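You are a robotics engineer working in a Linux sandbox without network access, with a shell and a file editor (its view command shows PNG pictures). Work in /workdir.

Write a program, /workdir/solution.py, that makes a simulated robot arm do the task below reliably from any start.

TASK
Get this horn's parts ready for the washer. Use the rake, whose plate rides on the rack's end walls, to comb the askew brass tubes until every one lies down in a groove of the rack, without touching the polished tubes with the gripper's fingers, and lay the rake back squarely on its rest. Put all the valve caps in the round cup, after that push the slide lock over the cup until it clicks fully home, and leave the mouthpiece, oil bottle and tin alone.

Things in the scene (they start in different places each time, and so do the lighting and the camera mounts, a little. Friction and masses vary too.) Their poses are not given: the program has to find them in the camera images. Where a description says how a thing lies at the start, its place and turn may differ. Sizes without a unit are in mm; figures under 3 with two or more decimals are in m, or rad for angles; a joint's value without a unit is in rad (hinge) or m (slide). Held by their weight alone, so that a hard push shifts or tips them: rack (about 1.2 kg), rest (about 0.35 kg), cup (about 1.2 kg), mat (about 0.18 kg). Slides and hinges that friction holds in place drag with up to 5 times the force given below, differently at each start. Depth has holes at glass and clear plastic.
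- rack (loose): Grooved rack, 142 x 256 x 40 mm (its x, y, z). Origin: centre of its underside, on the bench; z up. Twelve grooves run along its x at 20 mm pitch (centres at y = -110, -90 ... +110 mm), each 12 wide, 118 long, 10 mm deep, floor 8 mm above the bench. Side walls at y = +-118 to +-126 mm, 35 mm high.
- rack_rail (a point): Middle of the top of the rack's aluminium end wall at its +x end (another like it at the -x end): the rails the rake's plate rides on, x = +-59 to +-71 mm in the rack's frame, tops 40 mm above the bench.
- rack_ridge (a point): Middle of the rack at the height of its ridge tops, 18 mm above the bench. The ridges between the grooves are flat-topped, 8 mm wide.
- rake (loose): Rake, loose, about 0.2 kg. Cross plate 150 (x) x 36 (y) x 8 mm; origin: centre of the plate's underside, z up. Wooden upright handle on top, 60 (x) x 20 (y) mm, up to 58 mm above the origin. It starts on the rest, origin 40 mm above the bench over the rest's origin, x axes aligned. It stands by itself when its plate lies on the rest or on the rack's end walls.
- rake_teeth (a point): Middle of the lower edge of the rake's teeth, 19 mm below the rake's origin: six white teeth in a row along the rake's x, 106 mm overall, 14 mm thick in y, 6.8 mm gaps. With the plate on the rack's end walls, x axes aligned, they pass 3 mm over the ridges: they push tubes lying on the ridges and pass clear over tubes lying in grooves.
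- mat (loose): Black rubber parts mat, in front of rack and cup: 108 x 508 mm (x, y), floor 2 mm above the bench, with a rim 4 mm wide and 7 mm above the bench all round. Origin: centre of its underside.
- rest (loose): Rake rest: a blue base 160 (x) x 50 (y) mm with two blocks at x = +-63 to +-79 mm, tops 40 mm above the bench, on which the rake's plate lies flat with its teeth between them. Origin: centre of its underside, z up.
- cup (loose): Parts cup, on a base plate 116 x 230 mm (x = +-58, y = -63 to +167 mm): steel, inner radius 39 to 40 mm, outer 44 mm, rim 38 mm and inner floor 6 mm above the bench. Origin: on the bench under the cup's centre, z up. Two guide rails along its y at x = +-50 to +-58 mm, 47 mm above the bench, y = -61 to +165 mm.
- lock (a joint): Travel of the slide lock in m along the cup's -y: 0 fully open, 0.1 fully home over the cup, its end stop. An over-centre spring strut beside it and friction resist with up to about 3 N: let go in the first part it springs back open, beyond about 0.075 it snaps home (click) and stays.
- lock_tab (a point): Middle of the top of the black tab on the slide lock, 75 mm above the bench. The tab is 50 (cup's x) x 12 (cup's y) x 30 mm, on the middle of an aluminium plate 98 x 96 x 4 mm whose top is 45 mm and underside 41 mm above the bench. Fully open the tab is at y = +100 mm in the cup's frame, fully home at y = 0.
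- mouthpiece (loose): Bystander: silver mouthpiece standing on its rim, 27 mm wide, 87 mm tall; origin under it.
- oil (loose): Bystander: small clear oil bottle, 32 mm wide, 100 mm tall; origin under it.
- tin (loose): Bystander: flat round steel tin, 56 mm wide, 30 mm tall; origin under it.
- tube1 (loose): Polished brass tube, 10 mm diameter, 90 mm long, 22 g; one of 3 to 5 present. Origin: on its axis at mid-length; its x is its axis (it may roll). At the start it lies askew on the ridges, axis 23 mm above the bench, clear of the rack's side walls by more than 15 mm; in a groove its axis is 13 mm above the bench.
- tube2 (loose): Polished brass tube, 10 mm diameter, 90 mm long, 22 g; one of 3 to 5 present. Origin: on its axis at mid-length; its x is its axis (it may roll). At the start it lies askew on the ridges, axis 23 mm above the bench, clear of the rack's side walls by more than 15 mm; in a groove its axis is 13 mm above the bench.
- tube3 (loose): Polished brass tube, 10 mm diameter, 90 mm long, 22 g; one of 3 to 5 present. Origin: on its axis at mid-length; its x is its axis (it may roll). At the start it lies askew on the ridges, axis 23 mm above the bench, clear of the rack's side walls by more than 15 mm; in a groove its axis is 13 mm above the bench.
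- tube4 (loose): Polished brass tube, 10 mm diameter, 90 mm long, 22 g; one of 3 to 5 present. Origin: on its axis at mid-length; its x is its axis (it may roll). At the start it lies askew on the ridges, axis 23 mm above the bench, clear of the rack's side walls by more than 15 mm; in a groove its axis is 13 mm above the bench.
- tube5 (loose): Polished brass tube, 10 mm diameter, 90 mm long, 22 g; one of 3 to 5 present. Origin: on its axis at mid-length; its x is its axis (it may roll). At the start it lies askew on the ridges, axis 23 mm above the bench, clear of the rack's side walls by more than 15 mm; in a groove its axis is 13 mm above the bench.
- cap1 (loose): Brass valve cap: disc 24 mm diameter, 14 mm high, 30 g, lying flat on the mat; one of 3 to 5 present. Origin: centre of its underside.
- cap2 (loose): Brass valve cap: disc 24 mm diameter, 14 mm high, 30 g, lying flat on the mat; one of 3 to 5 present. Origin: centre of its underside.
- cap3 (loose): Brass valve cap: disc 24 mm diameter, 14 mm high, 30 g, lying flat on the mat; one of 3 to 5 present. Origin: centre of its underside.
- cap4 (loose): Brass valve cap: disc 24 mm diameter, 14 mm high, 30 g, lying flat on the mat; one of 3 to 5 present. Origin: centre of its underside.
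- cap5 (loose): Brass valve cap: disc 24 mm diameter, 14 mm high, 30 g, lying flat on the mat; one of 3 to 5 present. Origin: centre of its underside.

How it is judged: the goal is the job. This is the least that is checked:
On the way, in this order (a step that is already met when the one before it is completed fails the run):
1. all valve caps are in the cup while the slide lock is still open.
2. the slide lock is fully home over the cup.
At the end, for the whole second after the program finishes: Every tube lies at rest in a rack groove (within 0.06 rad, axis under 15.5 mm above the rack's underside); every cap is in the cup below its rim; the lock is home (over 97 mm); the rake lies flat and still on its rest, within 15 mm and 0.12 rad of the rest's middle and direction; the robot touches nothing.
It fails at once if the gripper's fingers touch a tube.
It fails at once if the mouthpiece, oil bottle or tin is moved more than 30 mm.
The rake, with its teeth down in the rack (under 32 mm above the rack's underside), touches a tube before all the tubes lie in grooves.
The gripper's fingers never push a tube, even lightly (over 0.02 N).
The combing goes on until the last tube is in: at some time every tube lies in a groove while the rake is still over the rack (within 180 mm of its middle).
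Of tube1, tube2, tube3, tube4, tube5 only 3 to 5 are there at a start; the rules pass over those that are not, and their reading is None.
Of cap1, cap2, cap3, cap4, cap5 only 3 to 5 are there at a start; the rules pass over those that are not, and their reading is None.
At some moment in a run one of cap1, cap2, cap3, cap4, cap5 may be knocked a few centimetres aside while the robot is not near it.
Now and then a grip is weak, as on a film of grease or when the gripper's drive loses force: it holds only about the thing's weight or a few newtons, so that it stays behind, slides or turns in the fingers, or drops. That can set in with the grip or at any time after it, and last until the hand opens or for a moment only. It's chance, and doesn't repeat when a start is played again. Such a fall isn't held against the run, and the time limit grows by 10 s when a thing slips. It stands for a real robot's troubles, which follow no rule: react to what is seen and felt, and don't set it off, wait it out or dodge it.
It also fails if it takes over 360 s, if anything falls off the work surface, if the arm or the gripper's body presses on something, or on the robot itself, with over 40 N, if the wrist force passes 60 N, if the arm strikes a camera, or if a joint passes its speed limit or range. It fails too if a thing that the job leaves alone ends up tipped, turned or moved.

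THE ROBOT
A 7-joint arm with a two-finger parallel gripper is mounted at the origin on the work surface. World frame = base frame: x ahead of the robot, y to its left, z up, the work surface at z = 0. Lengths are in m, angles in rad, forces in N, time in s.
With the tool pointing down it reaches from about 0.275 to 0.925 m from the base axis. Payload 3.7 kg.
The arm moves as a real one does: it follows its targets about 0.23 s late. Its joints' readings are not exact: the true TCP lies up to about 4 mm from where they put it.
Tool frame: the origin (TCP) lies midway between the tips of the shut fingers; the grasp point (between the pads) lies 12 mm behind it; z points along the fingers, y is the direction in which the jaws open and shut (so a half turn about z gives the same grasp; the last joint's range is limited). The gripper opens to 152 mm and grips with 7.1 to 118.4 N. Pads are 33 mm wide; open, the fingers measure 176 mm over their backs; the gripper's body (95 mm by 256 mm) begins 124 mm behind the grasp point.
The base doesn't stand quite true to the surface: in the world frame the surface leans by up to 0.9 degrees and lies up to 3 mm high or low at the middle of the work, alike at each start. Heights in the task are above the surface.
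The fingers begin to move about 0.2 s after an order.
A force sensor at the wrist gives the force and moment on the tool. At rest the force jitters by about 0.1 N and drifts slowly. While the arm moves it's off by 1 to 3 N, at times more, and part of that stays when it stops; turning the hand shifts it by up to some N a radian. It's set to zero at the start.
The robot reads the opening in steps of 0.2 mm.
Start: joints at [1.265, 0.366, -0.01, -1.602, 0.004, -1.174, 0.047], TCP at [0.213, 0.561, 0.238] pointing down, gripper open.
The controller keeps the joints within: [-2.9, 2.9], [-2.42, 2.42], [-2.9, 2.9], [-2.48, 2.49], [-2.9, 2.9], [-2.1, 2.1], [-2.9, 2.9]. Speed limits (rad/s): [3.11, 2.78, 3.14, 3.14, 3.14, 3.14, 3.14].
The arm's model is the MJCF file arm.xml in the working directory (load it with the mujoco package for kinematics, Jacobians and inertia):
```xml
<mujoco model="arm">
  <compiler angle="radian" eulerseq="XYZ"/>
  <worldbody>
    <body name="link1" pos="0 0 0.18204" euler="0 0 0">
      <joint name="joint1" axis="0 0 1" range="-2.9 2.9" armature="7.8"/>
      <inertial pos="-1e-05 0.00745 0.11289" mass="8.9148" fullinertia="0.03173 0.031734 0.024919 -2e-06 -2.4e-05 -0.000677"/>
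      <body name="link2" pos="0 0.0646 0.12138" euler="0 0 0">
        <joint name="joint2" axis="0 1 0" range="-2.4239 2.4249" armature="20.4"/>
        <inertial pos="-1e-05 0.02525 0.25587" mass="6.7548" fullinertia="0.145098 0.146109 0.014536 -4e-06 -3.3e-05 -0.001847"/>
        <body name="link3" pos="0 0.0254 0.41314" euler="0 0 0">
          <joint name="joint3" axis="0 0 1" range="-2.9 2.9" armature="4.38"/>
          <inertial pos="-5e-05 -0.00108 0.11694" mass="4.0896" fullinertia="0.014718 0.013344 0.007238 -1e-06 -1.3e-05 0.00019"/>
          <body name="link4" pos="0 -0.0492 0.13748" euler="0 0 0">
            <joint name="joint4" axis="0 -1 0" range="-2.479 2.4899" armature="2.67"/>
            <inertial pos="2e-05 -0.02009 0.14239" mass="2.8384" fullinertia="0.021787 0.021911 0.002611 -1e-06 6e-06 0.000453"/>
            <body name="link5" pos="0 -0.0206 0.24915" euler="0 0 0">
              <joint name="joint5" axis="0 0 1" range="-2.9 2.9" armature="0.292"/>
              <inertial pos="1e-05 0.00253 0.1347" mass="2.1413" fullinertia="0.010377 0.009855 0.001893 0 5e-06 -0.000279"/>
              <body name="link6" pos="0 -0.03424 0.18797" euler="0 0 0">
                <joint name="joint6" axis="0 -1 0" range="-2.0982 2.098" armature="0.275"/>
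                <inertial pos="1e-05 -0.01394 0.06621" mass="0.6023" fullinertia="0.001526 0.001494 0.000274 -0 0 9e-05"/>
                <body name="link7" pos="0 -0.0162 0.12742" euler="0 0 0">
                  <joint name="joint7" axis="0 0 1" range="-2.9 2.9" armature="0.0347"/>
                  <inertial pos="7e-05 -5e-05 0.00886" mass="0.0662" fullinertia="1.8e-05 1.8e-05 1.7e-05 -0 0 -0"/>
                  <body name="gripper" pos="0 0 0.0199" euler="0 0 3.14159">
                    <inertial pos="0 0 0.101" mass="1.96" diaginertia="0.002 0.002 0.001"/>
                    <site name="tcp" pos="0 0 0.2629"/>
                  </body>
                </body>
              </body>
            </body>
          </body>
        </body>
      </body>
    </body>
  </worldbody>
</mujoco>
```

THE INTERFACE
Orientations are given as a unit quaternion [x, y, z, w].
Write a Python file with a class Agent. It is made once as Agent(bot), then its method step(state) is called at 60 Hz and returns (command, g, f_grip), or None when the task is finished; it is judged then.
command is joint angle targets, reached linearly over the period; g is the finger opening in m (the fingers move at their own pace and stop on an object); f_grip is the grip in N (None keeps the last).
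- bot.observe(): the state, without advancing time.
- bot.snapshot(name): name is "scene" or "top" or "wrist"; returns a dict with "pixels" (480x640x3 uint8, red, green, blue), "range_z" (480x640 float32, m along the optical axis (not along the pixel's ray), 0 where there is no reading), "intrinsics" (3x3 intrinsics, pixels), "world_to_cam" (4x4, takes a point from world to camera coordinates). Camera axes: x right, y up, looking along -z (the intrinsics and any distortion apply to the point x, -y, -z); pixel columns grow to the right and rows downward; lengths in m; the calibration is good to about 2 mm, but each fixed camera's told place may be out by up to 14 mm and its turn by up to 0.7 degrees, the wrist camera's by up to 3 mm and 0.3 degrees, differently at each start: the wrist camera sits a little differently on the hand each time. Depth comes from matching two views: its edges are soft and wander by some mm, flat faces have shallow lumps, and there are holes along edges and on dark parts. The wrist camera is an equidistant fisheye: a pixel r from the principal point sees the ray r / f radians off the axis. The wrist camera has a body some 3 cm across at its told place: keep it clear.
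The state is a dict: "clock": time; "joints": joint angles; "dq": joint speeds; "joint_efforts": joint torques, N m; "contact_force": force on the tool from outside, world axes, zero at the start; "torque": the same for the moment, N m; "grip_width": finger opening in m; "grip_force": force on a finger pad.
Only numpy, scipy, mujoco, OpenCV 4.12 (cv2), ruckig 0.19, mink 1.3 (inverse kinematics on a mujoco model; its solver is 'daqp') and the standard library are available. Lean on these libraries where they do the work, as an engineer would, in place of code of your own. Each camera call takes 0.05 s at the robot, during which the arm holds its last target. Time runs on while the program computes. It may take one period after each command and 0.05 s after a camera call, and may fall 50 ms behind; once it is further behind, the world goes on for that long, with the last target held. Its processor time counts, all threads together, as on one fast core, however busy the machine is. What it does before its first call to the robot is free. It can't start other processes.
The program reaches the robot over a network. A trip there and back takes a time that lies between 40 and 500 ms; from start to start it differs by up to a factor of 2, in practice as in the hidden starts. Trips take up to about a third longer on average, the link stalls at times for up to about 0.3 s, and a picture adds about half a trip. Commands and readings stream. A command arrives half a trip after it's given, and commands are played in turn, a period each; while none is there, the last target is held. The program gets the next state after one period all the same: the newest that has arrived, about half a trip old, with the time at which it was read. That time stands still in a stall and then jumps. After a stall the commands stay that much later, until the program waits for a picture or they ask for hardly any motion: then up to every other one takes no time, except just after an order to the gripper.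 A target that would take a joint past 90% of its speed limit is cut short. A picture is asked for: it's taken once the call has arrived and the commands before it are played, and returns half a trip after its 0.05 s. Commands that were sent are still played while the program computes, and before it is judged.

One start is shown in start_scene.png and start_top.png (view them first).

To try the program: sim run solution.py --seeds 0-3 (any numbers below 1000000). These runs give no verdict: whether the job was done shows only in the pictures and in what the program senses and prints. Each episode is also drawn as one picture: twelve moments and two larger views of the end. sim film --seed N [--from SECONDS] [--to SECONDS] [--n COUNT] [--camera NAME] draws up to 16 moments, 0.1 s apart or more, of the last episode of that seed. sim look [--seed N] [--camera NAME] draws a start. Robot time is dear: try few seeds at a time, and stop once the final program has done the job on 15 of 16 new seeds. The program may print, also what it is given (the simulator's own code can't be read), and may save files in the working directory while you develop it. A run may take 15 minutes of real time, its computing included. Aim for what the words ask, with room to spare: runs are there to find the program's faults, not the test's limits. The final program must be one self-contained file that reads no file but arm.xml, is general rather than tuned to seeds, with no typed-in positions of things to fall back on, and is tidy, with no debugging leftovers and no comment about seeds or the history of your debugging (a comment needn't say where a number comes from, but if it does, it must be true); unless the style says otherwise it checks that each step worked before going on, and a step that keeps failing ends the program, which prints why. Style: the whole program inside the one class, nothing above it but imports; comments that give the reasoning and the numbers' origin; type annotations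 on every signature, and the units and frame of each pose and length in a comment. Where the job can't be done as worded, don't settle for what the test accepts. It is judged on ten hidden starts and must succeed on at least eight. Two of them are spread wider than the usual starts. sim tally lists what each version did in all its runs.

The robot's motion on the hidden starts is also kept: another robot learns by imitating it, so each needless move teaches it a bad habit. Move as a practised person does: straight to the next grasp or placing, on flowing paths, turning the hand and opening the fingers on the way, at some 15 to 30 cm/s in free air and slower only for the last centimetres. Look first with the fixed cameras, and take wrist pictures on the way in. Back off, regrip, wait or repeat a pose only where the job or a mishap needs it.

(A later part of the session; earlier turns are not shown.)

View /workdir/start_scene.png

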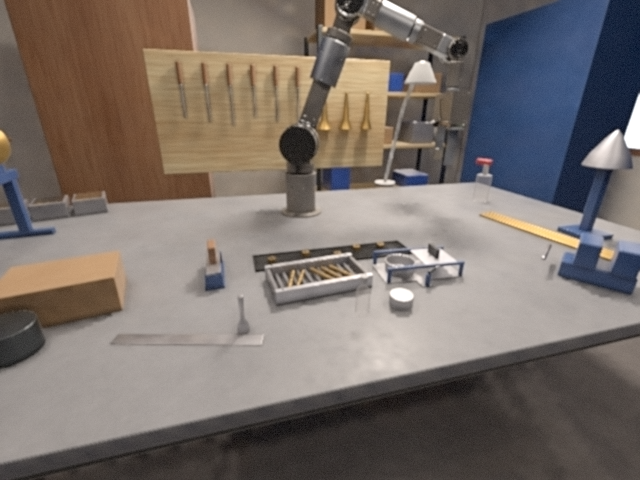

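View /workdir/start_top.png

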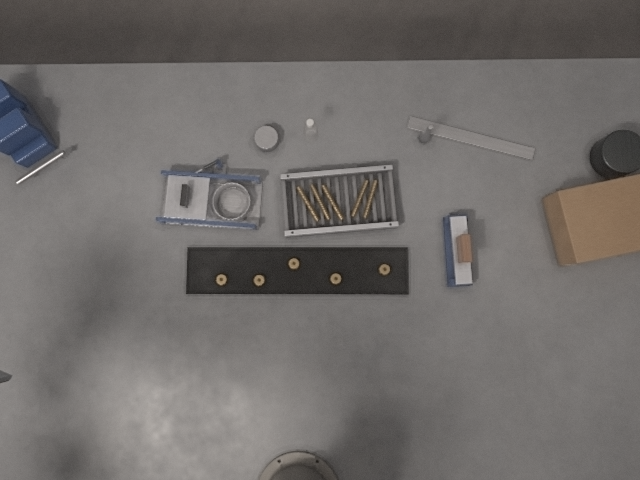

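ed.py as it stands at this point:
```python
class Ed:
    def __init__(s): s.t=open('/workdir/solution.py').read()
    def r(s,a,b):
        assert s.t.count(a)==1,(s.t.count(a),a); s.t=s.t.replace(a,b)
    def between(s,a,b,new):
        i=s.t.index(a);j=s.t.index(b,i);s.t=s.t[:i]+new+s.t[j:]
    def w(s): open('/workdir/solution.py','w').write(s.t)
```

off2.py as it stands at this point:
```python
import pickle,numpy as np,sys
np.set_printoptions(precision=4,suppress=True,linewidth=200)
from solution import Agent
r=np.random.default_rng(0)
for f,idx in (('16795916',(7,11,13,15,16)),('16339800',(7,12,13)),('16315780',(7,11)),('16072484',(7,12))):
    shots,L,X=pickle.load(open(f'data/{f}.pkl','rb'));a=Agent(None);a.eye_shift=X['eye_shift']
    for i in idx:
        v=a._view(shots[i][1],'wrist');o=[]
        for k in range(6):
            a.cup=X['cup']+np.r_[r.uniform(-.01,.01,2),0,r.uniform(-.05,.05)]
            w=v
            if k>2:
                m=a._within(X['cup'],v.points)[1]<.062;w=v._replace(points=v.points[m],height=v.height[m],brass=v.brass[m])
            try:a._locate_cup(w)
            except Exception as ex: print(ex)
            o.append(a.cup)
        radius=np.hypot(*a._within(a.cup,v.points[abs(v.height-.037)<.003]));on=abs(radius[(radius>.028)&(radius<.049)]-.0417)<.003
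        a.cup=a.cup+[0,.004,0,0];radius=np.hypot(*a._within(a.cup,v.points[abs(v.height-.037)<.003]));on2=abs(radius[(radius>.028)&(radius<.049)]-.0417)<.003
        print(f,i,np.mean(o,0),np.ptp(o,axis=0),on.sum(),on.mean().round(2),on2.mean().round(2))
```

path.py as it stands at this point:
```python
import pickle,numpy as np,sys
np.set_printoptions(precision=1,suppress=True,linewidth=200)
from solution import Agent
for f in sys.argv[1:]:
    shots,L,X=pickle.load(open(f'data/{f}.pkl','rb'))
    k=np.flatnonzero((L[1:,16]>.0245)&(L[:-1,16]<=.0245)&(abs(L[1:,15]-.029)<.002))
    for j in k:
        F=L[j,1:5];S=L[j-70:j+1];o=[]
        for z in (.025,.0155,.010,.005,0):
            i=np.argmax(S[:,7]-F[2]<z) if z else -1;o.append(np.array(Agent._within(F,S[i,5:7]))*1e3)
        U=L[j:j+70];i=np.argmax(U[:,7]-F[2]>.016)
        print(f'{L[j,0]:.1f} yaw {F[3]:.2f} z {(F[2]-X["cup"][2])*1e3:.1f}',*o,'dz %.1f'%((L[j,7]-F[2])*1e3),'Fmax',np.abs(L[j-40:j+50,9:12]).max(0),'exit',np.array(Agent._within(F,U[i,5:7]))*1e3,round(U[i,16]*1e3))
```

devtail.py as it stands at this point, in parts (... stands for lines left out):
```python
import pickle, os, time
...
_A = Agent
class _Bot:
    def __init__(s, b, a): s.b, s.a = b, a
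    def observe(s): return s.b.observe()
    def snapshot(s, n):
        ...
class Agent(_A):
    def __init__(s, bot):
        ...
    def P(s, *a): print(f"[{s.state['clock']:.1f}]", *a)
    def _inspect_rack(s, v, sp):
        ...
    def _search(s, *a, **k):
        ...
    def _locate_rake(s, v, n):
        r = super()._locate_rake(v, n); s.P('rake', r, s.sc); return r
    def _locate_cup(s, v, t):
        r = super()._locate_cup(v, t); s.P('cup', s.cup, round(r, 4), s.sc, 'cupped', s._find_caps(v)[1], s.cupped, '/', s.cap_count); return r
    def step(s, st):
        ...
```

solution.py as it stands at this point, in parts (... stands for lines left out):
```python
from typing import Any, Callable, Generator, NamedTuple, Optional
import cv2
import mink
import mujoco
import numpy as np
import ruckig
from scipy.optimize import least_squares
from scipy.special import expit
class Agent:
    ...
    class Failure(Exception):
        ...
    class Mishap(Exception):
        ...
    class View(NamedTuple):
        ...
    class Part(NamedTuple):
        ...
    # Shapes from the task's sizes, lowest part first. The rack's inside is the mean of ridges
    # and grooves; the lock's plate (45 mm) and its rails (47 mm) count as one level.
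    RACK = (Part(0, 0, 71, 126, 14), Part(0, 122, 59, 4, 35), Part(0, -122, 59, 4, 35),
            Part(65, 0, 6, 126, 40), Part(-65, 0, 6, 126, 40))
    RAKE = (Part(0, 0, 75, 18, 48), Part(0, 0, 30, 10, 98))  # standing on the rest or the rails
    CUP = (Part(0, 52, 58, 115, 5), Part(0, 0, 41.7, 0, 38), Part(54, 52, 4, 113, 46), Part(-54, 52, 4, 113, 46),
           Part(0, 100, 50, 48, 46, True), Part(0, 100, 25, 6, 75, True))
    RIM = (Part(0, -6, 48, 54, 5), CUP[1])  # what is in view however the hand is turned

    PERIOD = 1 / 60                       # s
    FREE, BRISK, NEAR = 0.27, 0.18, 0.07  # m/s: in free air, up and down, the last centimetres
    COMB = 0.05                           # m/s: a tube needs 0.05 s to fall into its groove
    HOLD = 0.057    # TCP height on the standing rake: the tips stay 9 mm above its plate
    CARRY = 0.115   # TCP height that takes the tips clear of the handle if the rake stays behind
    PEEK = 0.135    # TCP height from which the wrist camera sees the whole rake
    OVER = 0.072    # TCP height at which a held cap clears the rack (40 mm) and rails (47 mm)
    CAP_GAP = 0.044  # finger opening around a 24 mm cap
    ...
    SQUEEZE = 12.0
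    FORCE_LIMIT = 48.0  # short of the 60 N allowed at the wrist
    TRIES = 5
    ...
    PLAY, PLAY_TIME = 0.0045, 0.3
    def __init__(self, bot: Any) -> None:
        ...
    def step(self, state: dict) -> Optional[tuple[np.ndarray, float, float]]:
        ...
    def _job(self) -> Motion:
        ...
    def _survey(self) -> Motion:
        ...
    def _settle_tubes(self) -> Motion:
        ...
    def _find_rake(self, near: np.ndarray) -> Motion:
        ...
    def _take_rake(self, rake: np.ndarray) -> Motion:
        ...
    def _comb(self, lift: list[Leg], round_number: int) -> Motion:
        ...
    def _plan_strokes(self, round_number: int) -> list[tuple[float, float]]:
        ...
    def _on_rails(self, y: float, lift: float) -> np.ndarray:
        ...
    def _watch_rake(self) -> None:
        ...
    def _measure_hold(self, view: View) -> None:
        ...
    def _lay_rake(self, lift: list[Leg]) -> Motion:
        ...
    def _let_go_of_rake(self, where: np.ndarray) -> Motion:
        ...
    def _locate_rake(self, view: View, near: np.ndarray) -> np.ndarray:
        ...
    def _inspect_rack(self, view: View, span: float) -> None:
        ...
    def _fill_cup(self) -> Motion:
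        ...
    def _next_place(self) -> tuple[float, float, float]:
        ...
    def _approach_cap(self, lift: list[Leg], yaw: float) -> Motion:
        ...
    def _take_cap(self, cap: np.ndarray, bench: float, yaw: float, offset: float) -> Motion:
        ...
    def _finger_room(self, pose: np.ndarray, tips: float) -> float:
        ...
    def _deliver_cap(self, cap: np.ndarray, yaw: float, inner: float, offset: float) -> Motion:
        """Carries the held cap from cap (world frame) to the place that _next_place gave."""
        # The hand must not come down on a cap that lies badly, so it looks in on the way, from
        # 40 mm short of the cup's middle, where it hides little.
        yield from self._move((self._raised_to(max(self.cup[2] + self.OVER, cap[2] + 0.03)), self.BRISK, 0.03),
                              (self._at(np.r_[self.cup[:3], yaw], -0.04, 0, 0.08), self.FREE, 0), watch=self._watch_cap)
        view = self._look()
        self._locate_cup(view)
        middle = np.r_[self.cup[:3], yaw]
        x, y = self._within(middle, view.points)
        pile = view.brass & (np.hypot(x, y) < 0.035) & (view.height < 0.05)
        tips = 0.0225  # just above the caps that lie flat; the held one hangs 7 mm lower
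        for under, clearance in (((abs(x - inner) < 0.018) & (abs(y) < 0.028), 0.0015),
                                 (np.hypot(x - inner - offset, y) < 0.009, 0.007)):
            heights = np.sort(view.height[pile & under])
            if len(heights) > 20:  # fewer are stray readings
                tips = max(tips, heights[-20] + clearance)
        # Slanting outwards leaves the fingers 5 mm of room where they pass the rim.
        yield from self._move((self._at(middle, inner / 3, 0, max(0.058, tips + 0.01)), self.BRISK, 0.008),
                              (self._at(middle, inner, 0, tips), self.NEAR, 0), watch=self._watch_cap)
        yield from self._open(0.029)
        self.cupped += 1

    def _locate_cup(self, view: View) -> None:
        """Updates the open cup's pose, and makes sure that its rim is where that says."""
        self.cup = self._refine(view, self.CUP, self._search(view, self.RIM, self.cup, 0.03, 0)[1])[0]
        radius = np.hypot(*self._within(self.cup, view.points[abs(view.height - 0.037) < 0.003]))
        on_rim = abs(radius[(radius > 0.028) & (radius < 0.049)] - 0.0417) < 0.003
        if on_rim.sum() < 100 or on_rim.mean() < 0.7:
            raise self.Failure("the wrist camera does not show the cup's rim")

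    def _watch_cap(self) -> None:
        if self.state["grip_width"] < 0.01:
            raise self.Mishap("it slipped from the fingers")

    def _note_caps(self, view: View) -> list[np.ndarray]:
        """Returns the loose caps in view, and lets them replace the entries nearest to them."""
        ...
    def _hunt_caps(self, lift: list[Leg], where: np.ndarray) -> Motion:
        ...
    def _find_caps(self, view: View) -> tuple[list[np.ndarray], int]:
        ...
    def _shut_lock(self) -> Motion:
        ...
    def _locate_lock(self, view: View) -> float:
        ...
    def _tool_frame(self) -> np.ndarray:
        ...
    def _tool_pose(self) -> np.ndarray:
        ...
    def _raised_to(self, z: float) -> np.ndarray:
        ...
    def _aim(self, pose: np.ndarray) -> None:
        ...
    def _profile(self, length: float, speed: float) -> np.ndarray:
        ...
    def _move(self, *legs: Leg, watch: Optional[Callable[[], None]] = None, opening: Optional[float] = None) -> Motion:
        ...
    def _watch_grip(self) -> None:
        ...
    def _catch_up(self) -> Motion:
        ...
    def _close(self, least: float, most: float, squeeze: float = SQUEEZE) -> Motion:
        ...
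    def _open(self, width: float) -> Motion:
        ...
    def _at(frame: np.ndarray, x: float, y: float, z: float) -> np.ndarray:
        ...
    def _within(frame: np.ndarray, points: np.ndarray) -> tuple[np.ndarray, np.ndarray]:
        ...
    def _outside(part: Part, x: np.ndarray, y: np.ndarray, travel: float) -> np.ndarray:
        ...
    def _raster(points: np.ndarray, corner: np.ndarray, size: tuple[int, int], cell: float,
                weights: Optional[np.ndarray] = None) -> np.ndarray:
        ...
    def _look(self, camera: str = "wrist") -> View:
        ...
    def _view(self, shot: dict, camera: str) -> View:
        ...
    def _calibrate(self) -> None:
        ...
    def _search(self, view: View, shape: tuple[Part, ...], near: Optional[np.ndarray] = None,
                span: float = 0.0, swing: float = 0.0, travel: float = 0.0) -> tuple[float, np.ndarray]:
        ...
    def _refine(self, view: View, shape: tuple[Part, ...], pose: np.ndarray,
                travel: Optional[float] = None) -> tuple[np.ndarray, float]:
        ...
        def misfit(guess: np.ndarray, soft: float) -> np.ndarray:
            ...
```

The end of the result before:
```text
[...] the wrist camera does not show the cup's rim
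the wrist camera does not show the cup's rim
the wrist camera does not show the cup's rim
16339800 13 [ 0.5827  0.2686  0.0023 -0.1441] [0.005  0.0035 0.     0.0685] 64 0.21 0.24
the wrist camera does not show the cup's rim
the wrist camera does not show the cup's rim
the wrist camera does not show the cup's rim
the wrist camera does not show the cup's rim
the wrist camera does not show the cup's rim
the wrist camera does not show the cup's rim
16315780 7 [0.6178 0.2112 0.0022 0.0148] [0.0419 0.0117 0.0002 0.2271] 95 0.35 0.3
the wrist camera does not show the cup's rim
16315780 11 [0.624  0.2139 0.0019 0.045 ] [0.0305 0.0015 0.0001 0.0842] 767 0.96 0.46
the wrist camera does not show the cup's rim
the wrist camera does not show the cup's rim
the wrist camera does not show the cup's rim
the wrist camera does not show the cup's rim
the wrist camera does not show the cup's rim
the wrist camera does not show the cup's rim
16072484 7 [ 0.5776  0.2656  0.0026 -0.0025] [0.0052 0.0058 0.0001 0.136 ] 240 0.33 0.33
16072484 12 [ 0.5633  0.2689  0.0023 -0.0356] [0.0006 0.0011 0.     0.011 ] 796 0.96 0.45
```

```bash
cd /workdir; python - <<'E'
from ed import Ed
e=Ed()
e.r("""    RIM = (Part(0, -6, 48, 54, 5), CUP[1])  # what is in view however the hand is turned
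""","")
e.between("        self.cup = self._refine(view, self.CUP, self._search(view, self.RIM","    def _watch_cap(","""        # The turned hand may hide the lock, so the search goes by the rim alone: 38 mm high,
        # its middle 41.7 mm out.
        level = view.points[abs(view.height - 0.037) < 0.003]
        level = level[np.hypot(*self._within(self.cup, level)) < 0.075]
        steps = np.arange(-0.03, 0.031, 0.003)
        start = max((self.cup + [x, y, 0, 0] for x in steps for y in steps),
                    key=lambda pose: np.sum(abs(np.hypot(*self._within(pose, level)) - 0.0417) < 0.003))
        self.cup = self._refine(view, self.CUP, start)[0]
        radius = np.hypot(*self._within(self.cup, level))
        on_rim = abs(radius[(radius > 0.028) & (radius < 0.049)] - 0.0417) < 0.003
        if on_rim.sum() < 100 or on_rim.mean() < 0.7:
            raise self.Failure("the wrist camera does not show the cup's rim")

""")
e.r("""        yield from self._move((self._at(middle, inner / 3, 0, max(0.058, tips + 0.01)), self.BRISK, 0.008),
                              (self._at(middle, inner, 0, tips), self.NEAR, 0), watch""","""        yield from self._move((self._at(middle, inner / 2, 0, max(0.058, tips + 0.016)), self.BRISK, 0.008),
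                              (self._at(middle, inner, 0, tips + 0.007), self.NEAR, 0.002),
                              (self._at(middle, inner, 0, tips), 0.04, 0), watch""")
e.w()
s=open('devtail.py').read()
s=s.replace("""    def _locate_cup(s, v, t):
        r = super()._locate_cup(v, t); s.P('cup', s.cup, round(r, 4), s.sc, 'cupped', s._find_caps(v)[1], s.cupped, '/', s.cap_count); return r
""","""    def _locate_cup(s, v):
        super()._locate_cup(v); x, y = s._within(s.cup, v.points); h = np.sort(v.height[v.brass & (np.hypot(x, y) < .035) & (v.height < .05)])
        s.P('cup', s.cup, 'cupped', s._find_caps(v)[1], s.cupped, '/', s.cap_count, 'top', h[-20].round(4) if len(h) > 20 else 0)
    def _locate_lock(s, v):
        r = super()._locate_lock(v); s.P('lock', s.cup, round(r, 4)); return r
""")
open('devtail.py','w').write(s)
E
python off2.py
```

```text
16795916 7 [0.637  0.2028 0.0015 0.0381] [0.0001 0.0001 0.     0.0046] 1051 0.98 0.51
16795916 11 [0.6365 0.2025 0.0016 0.0385] [0.     0.0004 0.     0.002 ] 1383 0.99 0.54
16795916 13 [0.6369 0.2028 0.0016 0.0311] [0.0001 0.0006 0.     0.0033] 1377 1.0 0.59
16795916 15 [0.6371 0.2027 0.0016 0.035 ] [0.0001 0.0006 0.     0.0018] 1419 1.0 0.59
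16795916 16 [0.6361 0.2038 0.0014 0.0391] [0.     0.0007 0.     0.0032] 637 0.96 0.48
16339800 7 [ 0.5979  0.2633  0.0022 -0.0532] [0.0001 0.0008 0.     0.0022] 910 0.98 0.46
16339800 12 [ 0.5973  0.2655  0.002  -0.0466] [0.     0.0007 0.     0.0043] 826 0.95 0.51
16339800 13 [ 0.5983  0.2642  0.0022 -0.047 ] [0.0001 0.0015 0.     0.0014] 593 0.93 0.68
16315780 7 [0.6296 0.2109 0.0022 0.0633] [0.     0.0008 0.     0.0051] 1032 0.99 0.49
16315780 11 [0.6287 0.2136 0.0019 0.0592] [0.0001 0.0012 0.     0.006 ] 778 0.98 0.54
16072484 7 [ 0.5636  0.2665  0.0026 -0.0364] [0.0001 0.0007 0.     0.0012] 1129 0.99 0.51
16072484 12 [ 0.5629  0.2687  0.0023 -0.0355] [0.     0.0008 0.     0.0022] 806 0.98 0.5
```

```bash
cd /workdir; sed -i 's/level = view.points\[abs(view.height - 0.037) < 0.003\]/level = view.points[(abs(view.height - 0.037) < 0.003) \& ~view.brass]/' solution.py; cat solution.py devtail.py > dev.py; (sim run dev.py --seeds 4; sim run dev.py --seeds 6-8) | tee out.txt; python path.py $(grep saved out.txt | awk '{print $2}');  python show.py $(grep saved out.txt | awk '{print $2}' | head -1)
```

View /workdir/pics/a.png

```text
seed 4: ran (71.59 s, 0.6 s of it while the program computed)
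  peaks (forces smoothed over 0.04 s; joint_speed as a share of its limit): {'wrist_N': 26.25, 'joint_speed': 0.47}
  printed:
    [3.9] rack [ 0.6102  0.0084  0.0005 -0.106 ] askew 2982 (np.float32(-0.065), np.float32(0.09)) hold 0.057 trim 0.0 sc 0.84
    [6.0] rake [ 0.6226 -0.2674 -0.0018 -0.2407] 0.93
    Rake: it slipped from the fingers; taking it again.
    [10.7] rake [ 0.6206 -0.2659 -0.0018 -0.2374] 0.94
    [23.0] rack [ 0.611   0.0065  0.0003 -0.1079] askew 0  hold 0.0572 trim -0.0002 sc 0.87
    [25.3] rake [ 0.6221 -0.2666 -0.002  -0.2408] 0.83
    [31.9] cup [ 0.5979  0.2641  0.0022 -0.0434] cupped 0 0 / 5 top 0
    [38.6] cup [ 0.5972  0.263   0.0025 -0.0489] cupped 1 1 / 5 top 0.0217
    [45.6] cup [ 0.5969  0.2627  0.0023 -0.0574] cupped 2 2 / 5 top 0.0222
    [52.8] cup [ 0.5971  0.2625  0.0023 -0.0571] cupped 3 3 / 5 top 0.0225
    [60.5] cup [ 0.5972  0.2624  0.0022 -0.0606] cupped 4 4 / 5 top 0.0222
    [64.5] cup [ 0.5967  0.2638  0.002  -0.0556] cupped 4 5 / 5 top 0.0309
    [69.6] lock [ 0.5975  0.2653  0.0023 -0.0553] 0.1009
    Done: tubes in their grooves, rake on its rest, caps in the cup, lock home.
    saved 16956065
seed 4 drawn, picture: /workdir/pics/film_22_4.png
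1 run
seed 6: ran (63.03 s, 0.39 s of it while the program computed)
  peaks (forces smoothed over 0.04 s; joint_speed as a share of its limit): {'wrist_N': 24.43, 'joint_speed': 0.47}
  printed:
    [4.1] rack [ 0.6242 -0.0626 -0.0003 -0.0382] askew 3558 (np.float32(-0.096), np.float32(0.091)) hold 0.057 trim 0.0 sc 0.83
    [6.2] rake [ 0.4662 -0.3724 -0.002  -0.1679] 0.92
    [19.0] rack [ 0.6251 -0.0643 -0.0003 -0.0371] askew 0  hold 0.0551 trim -0.0002 sc 0.85
    [21.9] rake [ 0.4653 -0.3715 -0.0021 -0.1668] 0.81
    [29.4] cup [0.6115 0.202  0.0018 0.0339] cupped 0 0 / 4 top 0
    [36.5] cup [0.6111 0.202  0.0018 0.0308] cupped 1 1 / 4 top 0.0217
    [44.0] cup [0.6112 0.2018 0.0018 0.0247] cupped 2 2 / 4 top 0.0222
    [52.2] cup [0.6113 0.2017 0.0018 0.0264] cupped 3 3 / 4 top 0.0224
    [55.9] cup [0.6109 0.2031 0.0015 0.0305] cupped 3 4 / 4 top 0.023
    [61.1] lock [0.6116 0.2029 0.0017 0.0305] 0.1005
    Done: tubes in their grooves, rake on its rest, caps in the cup, lock home.
    saved 17030555
seed 7: ran (59.84 s, 0.57 s of it while the program computed)
  peaks (forces smoothed over 0.04 s; joint_speed as a share of its limit): {'wrist_N': 24.89, 'joint_speed': 0.51}
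  printed:
    [4.3] rack [ 0.6406 -0.1176 -0.001  -0.0716] askew 2980 (np.float32(-0.093), np.float32(0.087)) hold 0.057 trim 0.0 sc 0.83
    [6.1] rake [ 0.479  -0.3763 -0.0023  0.0171] 0.92
    [18.6] rack [ 0.6413 -0.119  -0.0014 -0.073 ] askew 0  hold 0.0562 trim 0.0002 sc 0.85
    [21.2] rake [ 0.478  -0.3765 -0.0022  0.0198] 0.84
    [27.2] cup [ 0.6319  0.1174  0.0009 -0.0109] cupped 0 0 / 4 top 0
    [33.9] cup [ 0.6316  0.1173  0.0009 -0.0141] cupped 1 1 / 4 top 0.0221
    [41.2] cup [ 0.6319  0.1172  0.0008 -0.017 ] cupped 2 2 / 4 top 0.0223
    [49.3] cup [ 0.6319  0.1173  0.0009 -0.0171] cupped 3 3 / 4 top 0.0226
    [52.9] cup [ 0.6314  0.1182  0.0008 -0.0153] cupped 3 4 / 4 top 0.0304
    [57.9] lock [ 0.632   0.1183  0.0009 -0.0138] 0.1001
    Done: tubes in their grooves, rake on its rest, caps in the cup, lock home.
    saved 17027237
seed 8: ran (69.79 s, 0.28 s of it while the program computed)
  peaks (forces smoothed over 0.04 s; joint_speed as a share of its limit): {'wrist_N': 18.45, 'joint_speed': 0.47}
  printed:
    [4.5] rack [ 0.6087 -0.1209 -0.0004  0.0563] askew 2080 (np.float32(-0.07), np.float32(0.086)) hold 0.057 trim 0.0 sc 0.85
    [6.7] rake [ 0.4867 -0.3798 -0.0019 -0.1756] 0.94
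    [19.2] rack [ 0.6101 -0.122  -0.0012  0.056 ] askew 0  hold 0.0561 trim 0.0 sc 0.86
    [21.9] rake [ 0.485  -0.3801 -0.002  -0.1785] 0.82
    Cap: it is not where it was seen; looking for it.
    [34.2] cup [ 0.605   0.106   0.0012 -0.0424] cupped 0 0 / 5 top 0
    [41.3] cup [ 0.6044  0.1047  0.0013 -0.0482] cupped 1 1 / 5 top 0.022
    [49.9] cup [ 0.6043  0.1044  0.0014 -0.0555] cupped 2 2 / 5 top 0.0222
    [57.3] cup [ 0.6048  0.1044  0.0013 -0.0555] cupped 3 3 / 5 top 0.0222
    Cap: it is not where it was seen; looking for it.
    Stopped: a cap is neither in the cup nor anywhere in sight
    saved 17045422
seed 6 drawn, picture: /workdir/pics/film_25_6.png
seed 7 drawn, picture: /workdir/pics/film_25_7.png
seed 8 drawn, picture: /workdir/pics/film_25_8.png
3 run
34.0 yaw -1.32 z 22.4 [-2.2  0.3] [-0.8 -0.1] [ 0.1 -0.4] [ 0.4 -0. ] [ 0.5 -0.1] dz 0.8 Fmax [2.7 2.9 3.7] exit [-2.2 -1.7] 29
40.8 yaw -0.67 z 22.8 [1.6 3.6] [0.5 1. ] [ 0. -0.] [-0.1 -0.3] [-0.1 -0.4] dz 0.7 Fmax [2.9 2.7 3.5] exit [ 1.7 -1.2] 29
47.7 yaw -0.05 z 23.4 [-7.  -2.6] [-4.  -1.8] [-2.5 -1.4] [-0.8 -0.6] [0.3 0. ] dz 1.1 Fmax [2.2 2.1 6.7] exit [-2.9 -1.2] 29
54.9 yaw 0.57 z 23.6 [ 2.6 -0.4] [ 3.4 -0.4] [ 1.3 -0.2] [ 0.4 -0.1] [-0.2 -0.1] dz 0.6 Fmax [2.  1.8 2.9] exit [ 2.5 -0.4] 29
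62.6 yaw 1.20 z 23.4 [-6.6  2.1] [-3.4  1.2] [-1.8  0.7] [-0.1 -0.3] [ 1.3 -1.1] dz 2.1 Fmax [1.7 1.8 8.2] exit [-4.3  3.1] 29
31.6 yaw -0.72 z 22.6 [2.  3.3] [0.7 0.6] [ 0.4 -0.6] [ 0.5 -0.6] [ 0.4 -0.8] dz 0.7 Fmax [1.8 2.7 3.1] exit [ 1.7 -1.5] 29
38.6 yaw -0.75 z 22.6 [-4. -1.] [-0.9  1.4] [0.2 1.9] [-0.1  0.7] [-0.2 -0.1] dz 0.8 Fmax [1.9 2.9 2.6] exit [-3.9 -3.3] 29
46.3 yaw 0.82 z 23.8 [ 2.  -0.9] [ 2.8 -1.4] [ 0.9 -0.4] [ 0.2 -0.1] [-0.2  0.1] dz 0.8 Fmax [1.7 1.3 4. ] exit [ 1.6 -0.6] 29
54.3 yaw 0.81 z 23.8 [-7.2  2.3] [-4.   1.9] [-2.8  1.7] [-1.2  1.2] [0.3 0.7] dz 0.9 Fmax [1.4 1.2 2. ] exit [-0.9  0.3] 29
29.2 yaw -0.78 z 22.5 [1.9 2.4] [1.5 1.7] [0.5 0.2] [ 0.3 -0.2] [ 0.1 -0.4] dz 0.6 Fmax [2.3 1.6 3.8] exit [ 1.3 -0.5] 29
35.9 yaw -0.80 z 22.5 [-4.7 -1.5] [-1.5  0.6] [-0.1  1.5] [0.6 1.9] [-0.5  0.6] dz 0.9 Fmax [2.7 2.3 2.2] exit [-4.7 -3.1] 29
43.2 yaw 0.77 z 23.8 [ 2.  -0.4] [ 3.1 -1.1] [1.2 0.1] [0.6 0.5] [0.2 0.7] dz 0.6 Fmax [1.5 1.5 4. ] exit [1.3 0.5] 29
51.4 yaw 0.77 z 23.8 [-7.6  1.4] [-4.4  1.1] [-3.  1.] [-1.1  0.2] [0.8 0.2] dz 1.2 Fmax [0.9 1.3 5.4] exit [-0.8  1.2] 29
36.5 yaw -1.32 z 22.4 [-2.2 -0.3] [-0.6 -0.4] [ 0.1 -0.6] [ 0.5 -0.2] [ 0.6 -0.3] dz 0.9 Fmax [2.6 4.  3.8] exit [-2.  -2.7] 29
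43.6 yaw -0.67 z 22.5 [3.3 2.3] [2.  0.6] [ 1.  -0.7] [ 0.8 -0.9] [ 0.6 -1.1] dz 0.8 Fmax [1.9 4.4 4.5] exit [ 2.1 -1. ] 29
52.1 yaw -0.05 z 23.5 [-8.  -1.2] [-4.5 -0.8] [-3.1 -0.7] [-1.  -0.3] [ 0.2 -0. ] dz 1.1 Fmax [1.9 3.  7.2] exit [-3.5 -1. ] 29
59.5 yaw 0.57 z 23.6 [ 2.  -1.5] [ 2.6 -1.7] [ 0.5 -0.9] [-0.1 -0.7] [-0.5 -0.1] dz 0.8 Fmax [1.8 1.3 2.4] exit [ 1.3 -0.5] 29
```

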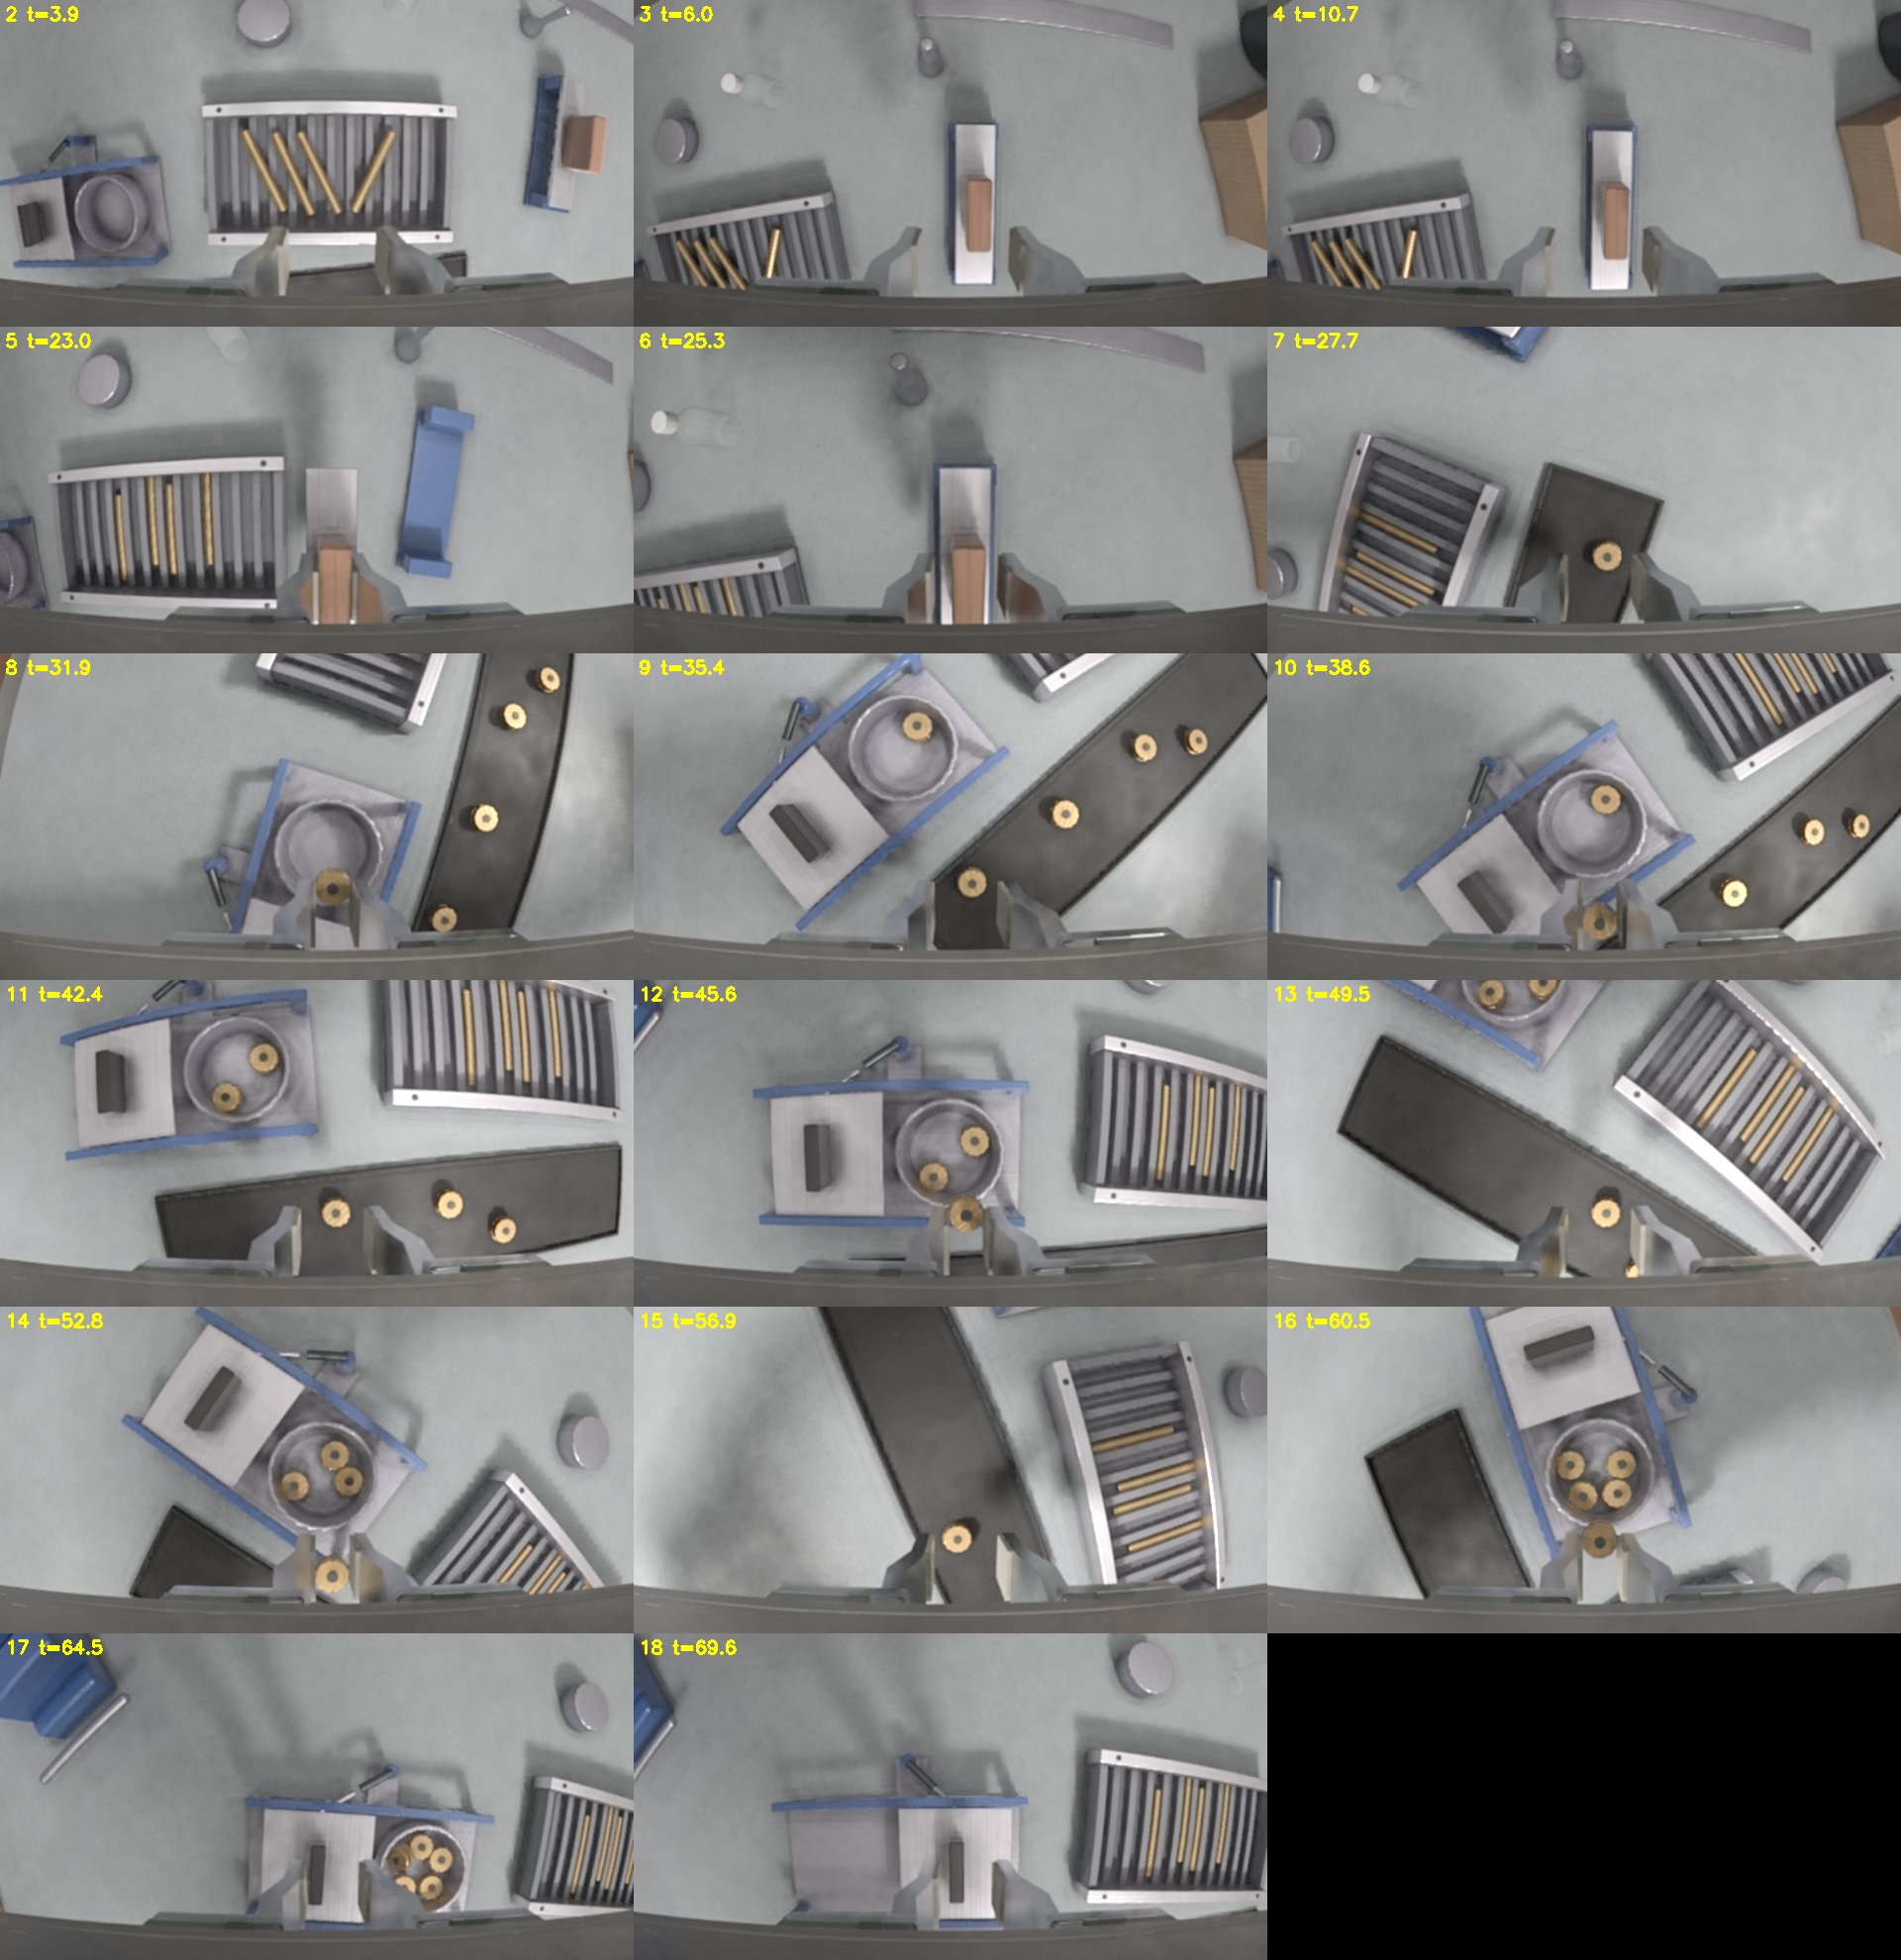

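```bash
cd /workdir; python show.py 17045422; python - <<'E'
import pickle,numpy as np,cv2
np.set_printoptions(precision=3,suppress=True,linewidth=200)
from solution import Agent
shots,L,X=pickle.load(open('data/17045422.pkl','rb'));a=Agent(None);a.eye_shift=X['eye_shift'];a.rack=X['rack'];a.cup=X['cup']
print(a._find_caps(a._view(shots[0][1],'top')));a.cap_count=5
for i,s in enumerate(shots[2:],2):
    if s[1]: print(i,s[3],a._find_caps(a._view(s[1],'wrist')))
cv2.imwrite('pics/c.png',shots[0][1]['pixels'][:,:,::-1])
E
```

View /workdir/pics/a.png

```text
([array([0.437, 0.141, 0.019]), array([ 0.448, -0.133,  0.018]), array([ 0.463, -0.033,  0.021]), array([0.468, 0.041, 0.019]), array([ 0.639, -0.569,  0.054])], 0)
2 [ 0.582 -0.128  0.163  0.06 ] ([array([ 0.608, -0.569,  0.012]), array([ 0.58 , -0.123,  0.027]), array([ 0.585, -0.157,  0.027]), array([ 0.632, -0.098,  0.027])], 0)
3 [ 0.473 -0.383  0.134 -0.18 ] ([array([ 0.451, -0.132,  0.015]), array([0.473, 0.043, 0.015]), array([ 0.465, -0.034,  0.016]), array([ 0.642, -0.183,  0.026]), array([ 0.632, -0.103,  0.026]), array([ 0.579, -0.07 ,  0.026])], 0)
4 [ 0.599 -0.302  0.115  0.056] ([array([ 0.604, -0.571,  0.05 ])], 0)
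5 [ 0.487 -0.38   0.054 -0.176] ([array([ 0.621, -0.569,  0.05 ])], 0)
6 [ 0.635 -0.549  0.113 -1.317] ([], 0)
7 [ 0.548 -0.492  0.121 -0.06 ] ([], 0)
8 [ 0.468 -0.488  0.241 -0.06 ] ([array([ 0.465, -0.033,  0.015]), array([ 0.452, -0.133,  0.015]), array([0.473, 0.041, 0.015])], 0)
9 [ 0.448 -0.119  0.077 -1.317] ([array([ 0.449, -0.13 ,  0.016])], 0)
10 [ 0.593  0.146  0.081 -1.317] ([array([0.47 , 0.049, 0.018]), array([ 0.462, -0.026,  0.017])], 0)
11 [ 0.462  0.05   0.077 -0.67 ] ([array([0.47 , 0.047, 0.018]), array([ 0.462, -0.028,  0.017])], 1)
12 [ 0.574  0.131  0.081 -0.67 ] ([array([ 0.463, -0.024,  0.017])], 1)
13 [ 0.419  0.147  0.076 -0.048] ([array([0.445, 0.196, 0.019]), array([ 0.462, -0.026,  0.017])], 2)
14 [ 0.43   0.197  0.081 -0.048] ([array([0.445, 0.197, 0.019]), array([ 0.46 , -0.027,  0.017])], 2)
15 [ 0.564  0.107  0.081 -0.048] ([], 2)
16 [ 0.453 -0.041  0.077  0.573] ([array([ 0.463, -0.029,  0.017])], 3)
17 [0.571 0.083 0.081 0.573] ([array([0.529, 0.052, 0.039])], 3)
18 [ 0.455 -0.041  0.079  1.202] ([], 4)
19 [ 0.476  0.021  0.121 -0.055] ([], 4)
20 [ 0.396  0.026  0.241 -0.055] ([], 4)
21 [ 0.565  0.107  0.121 -0.055] ([], 4)
```

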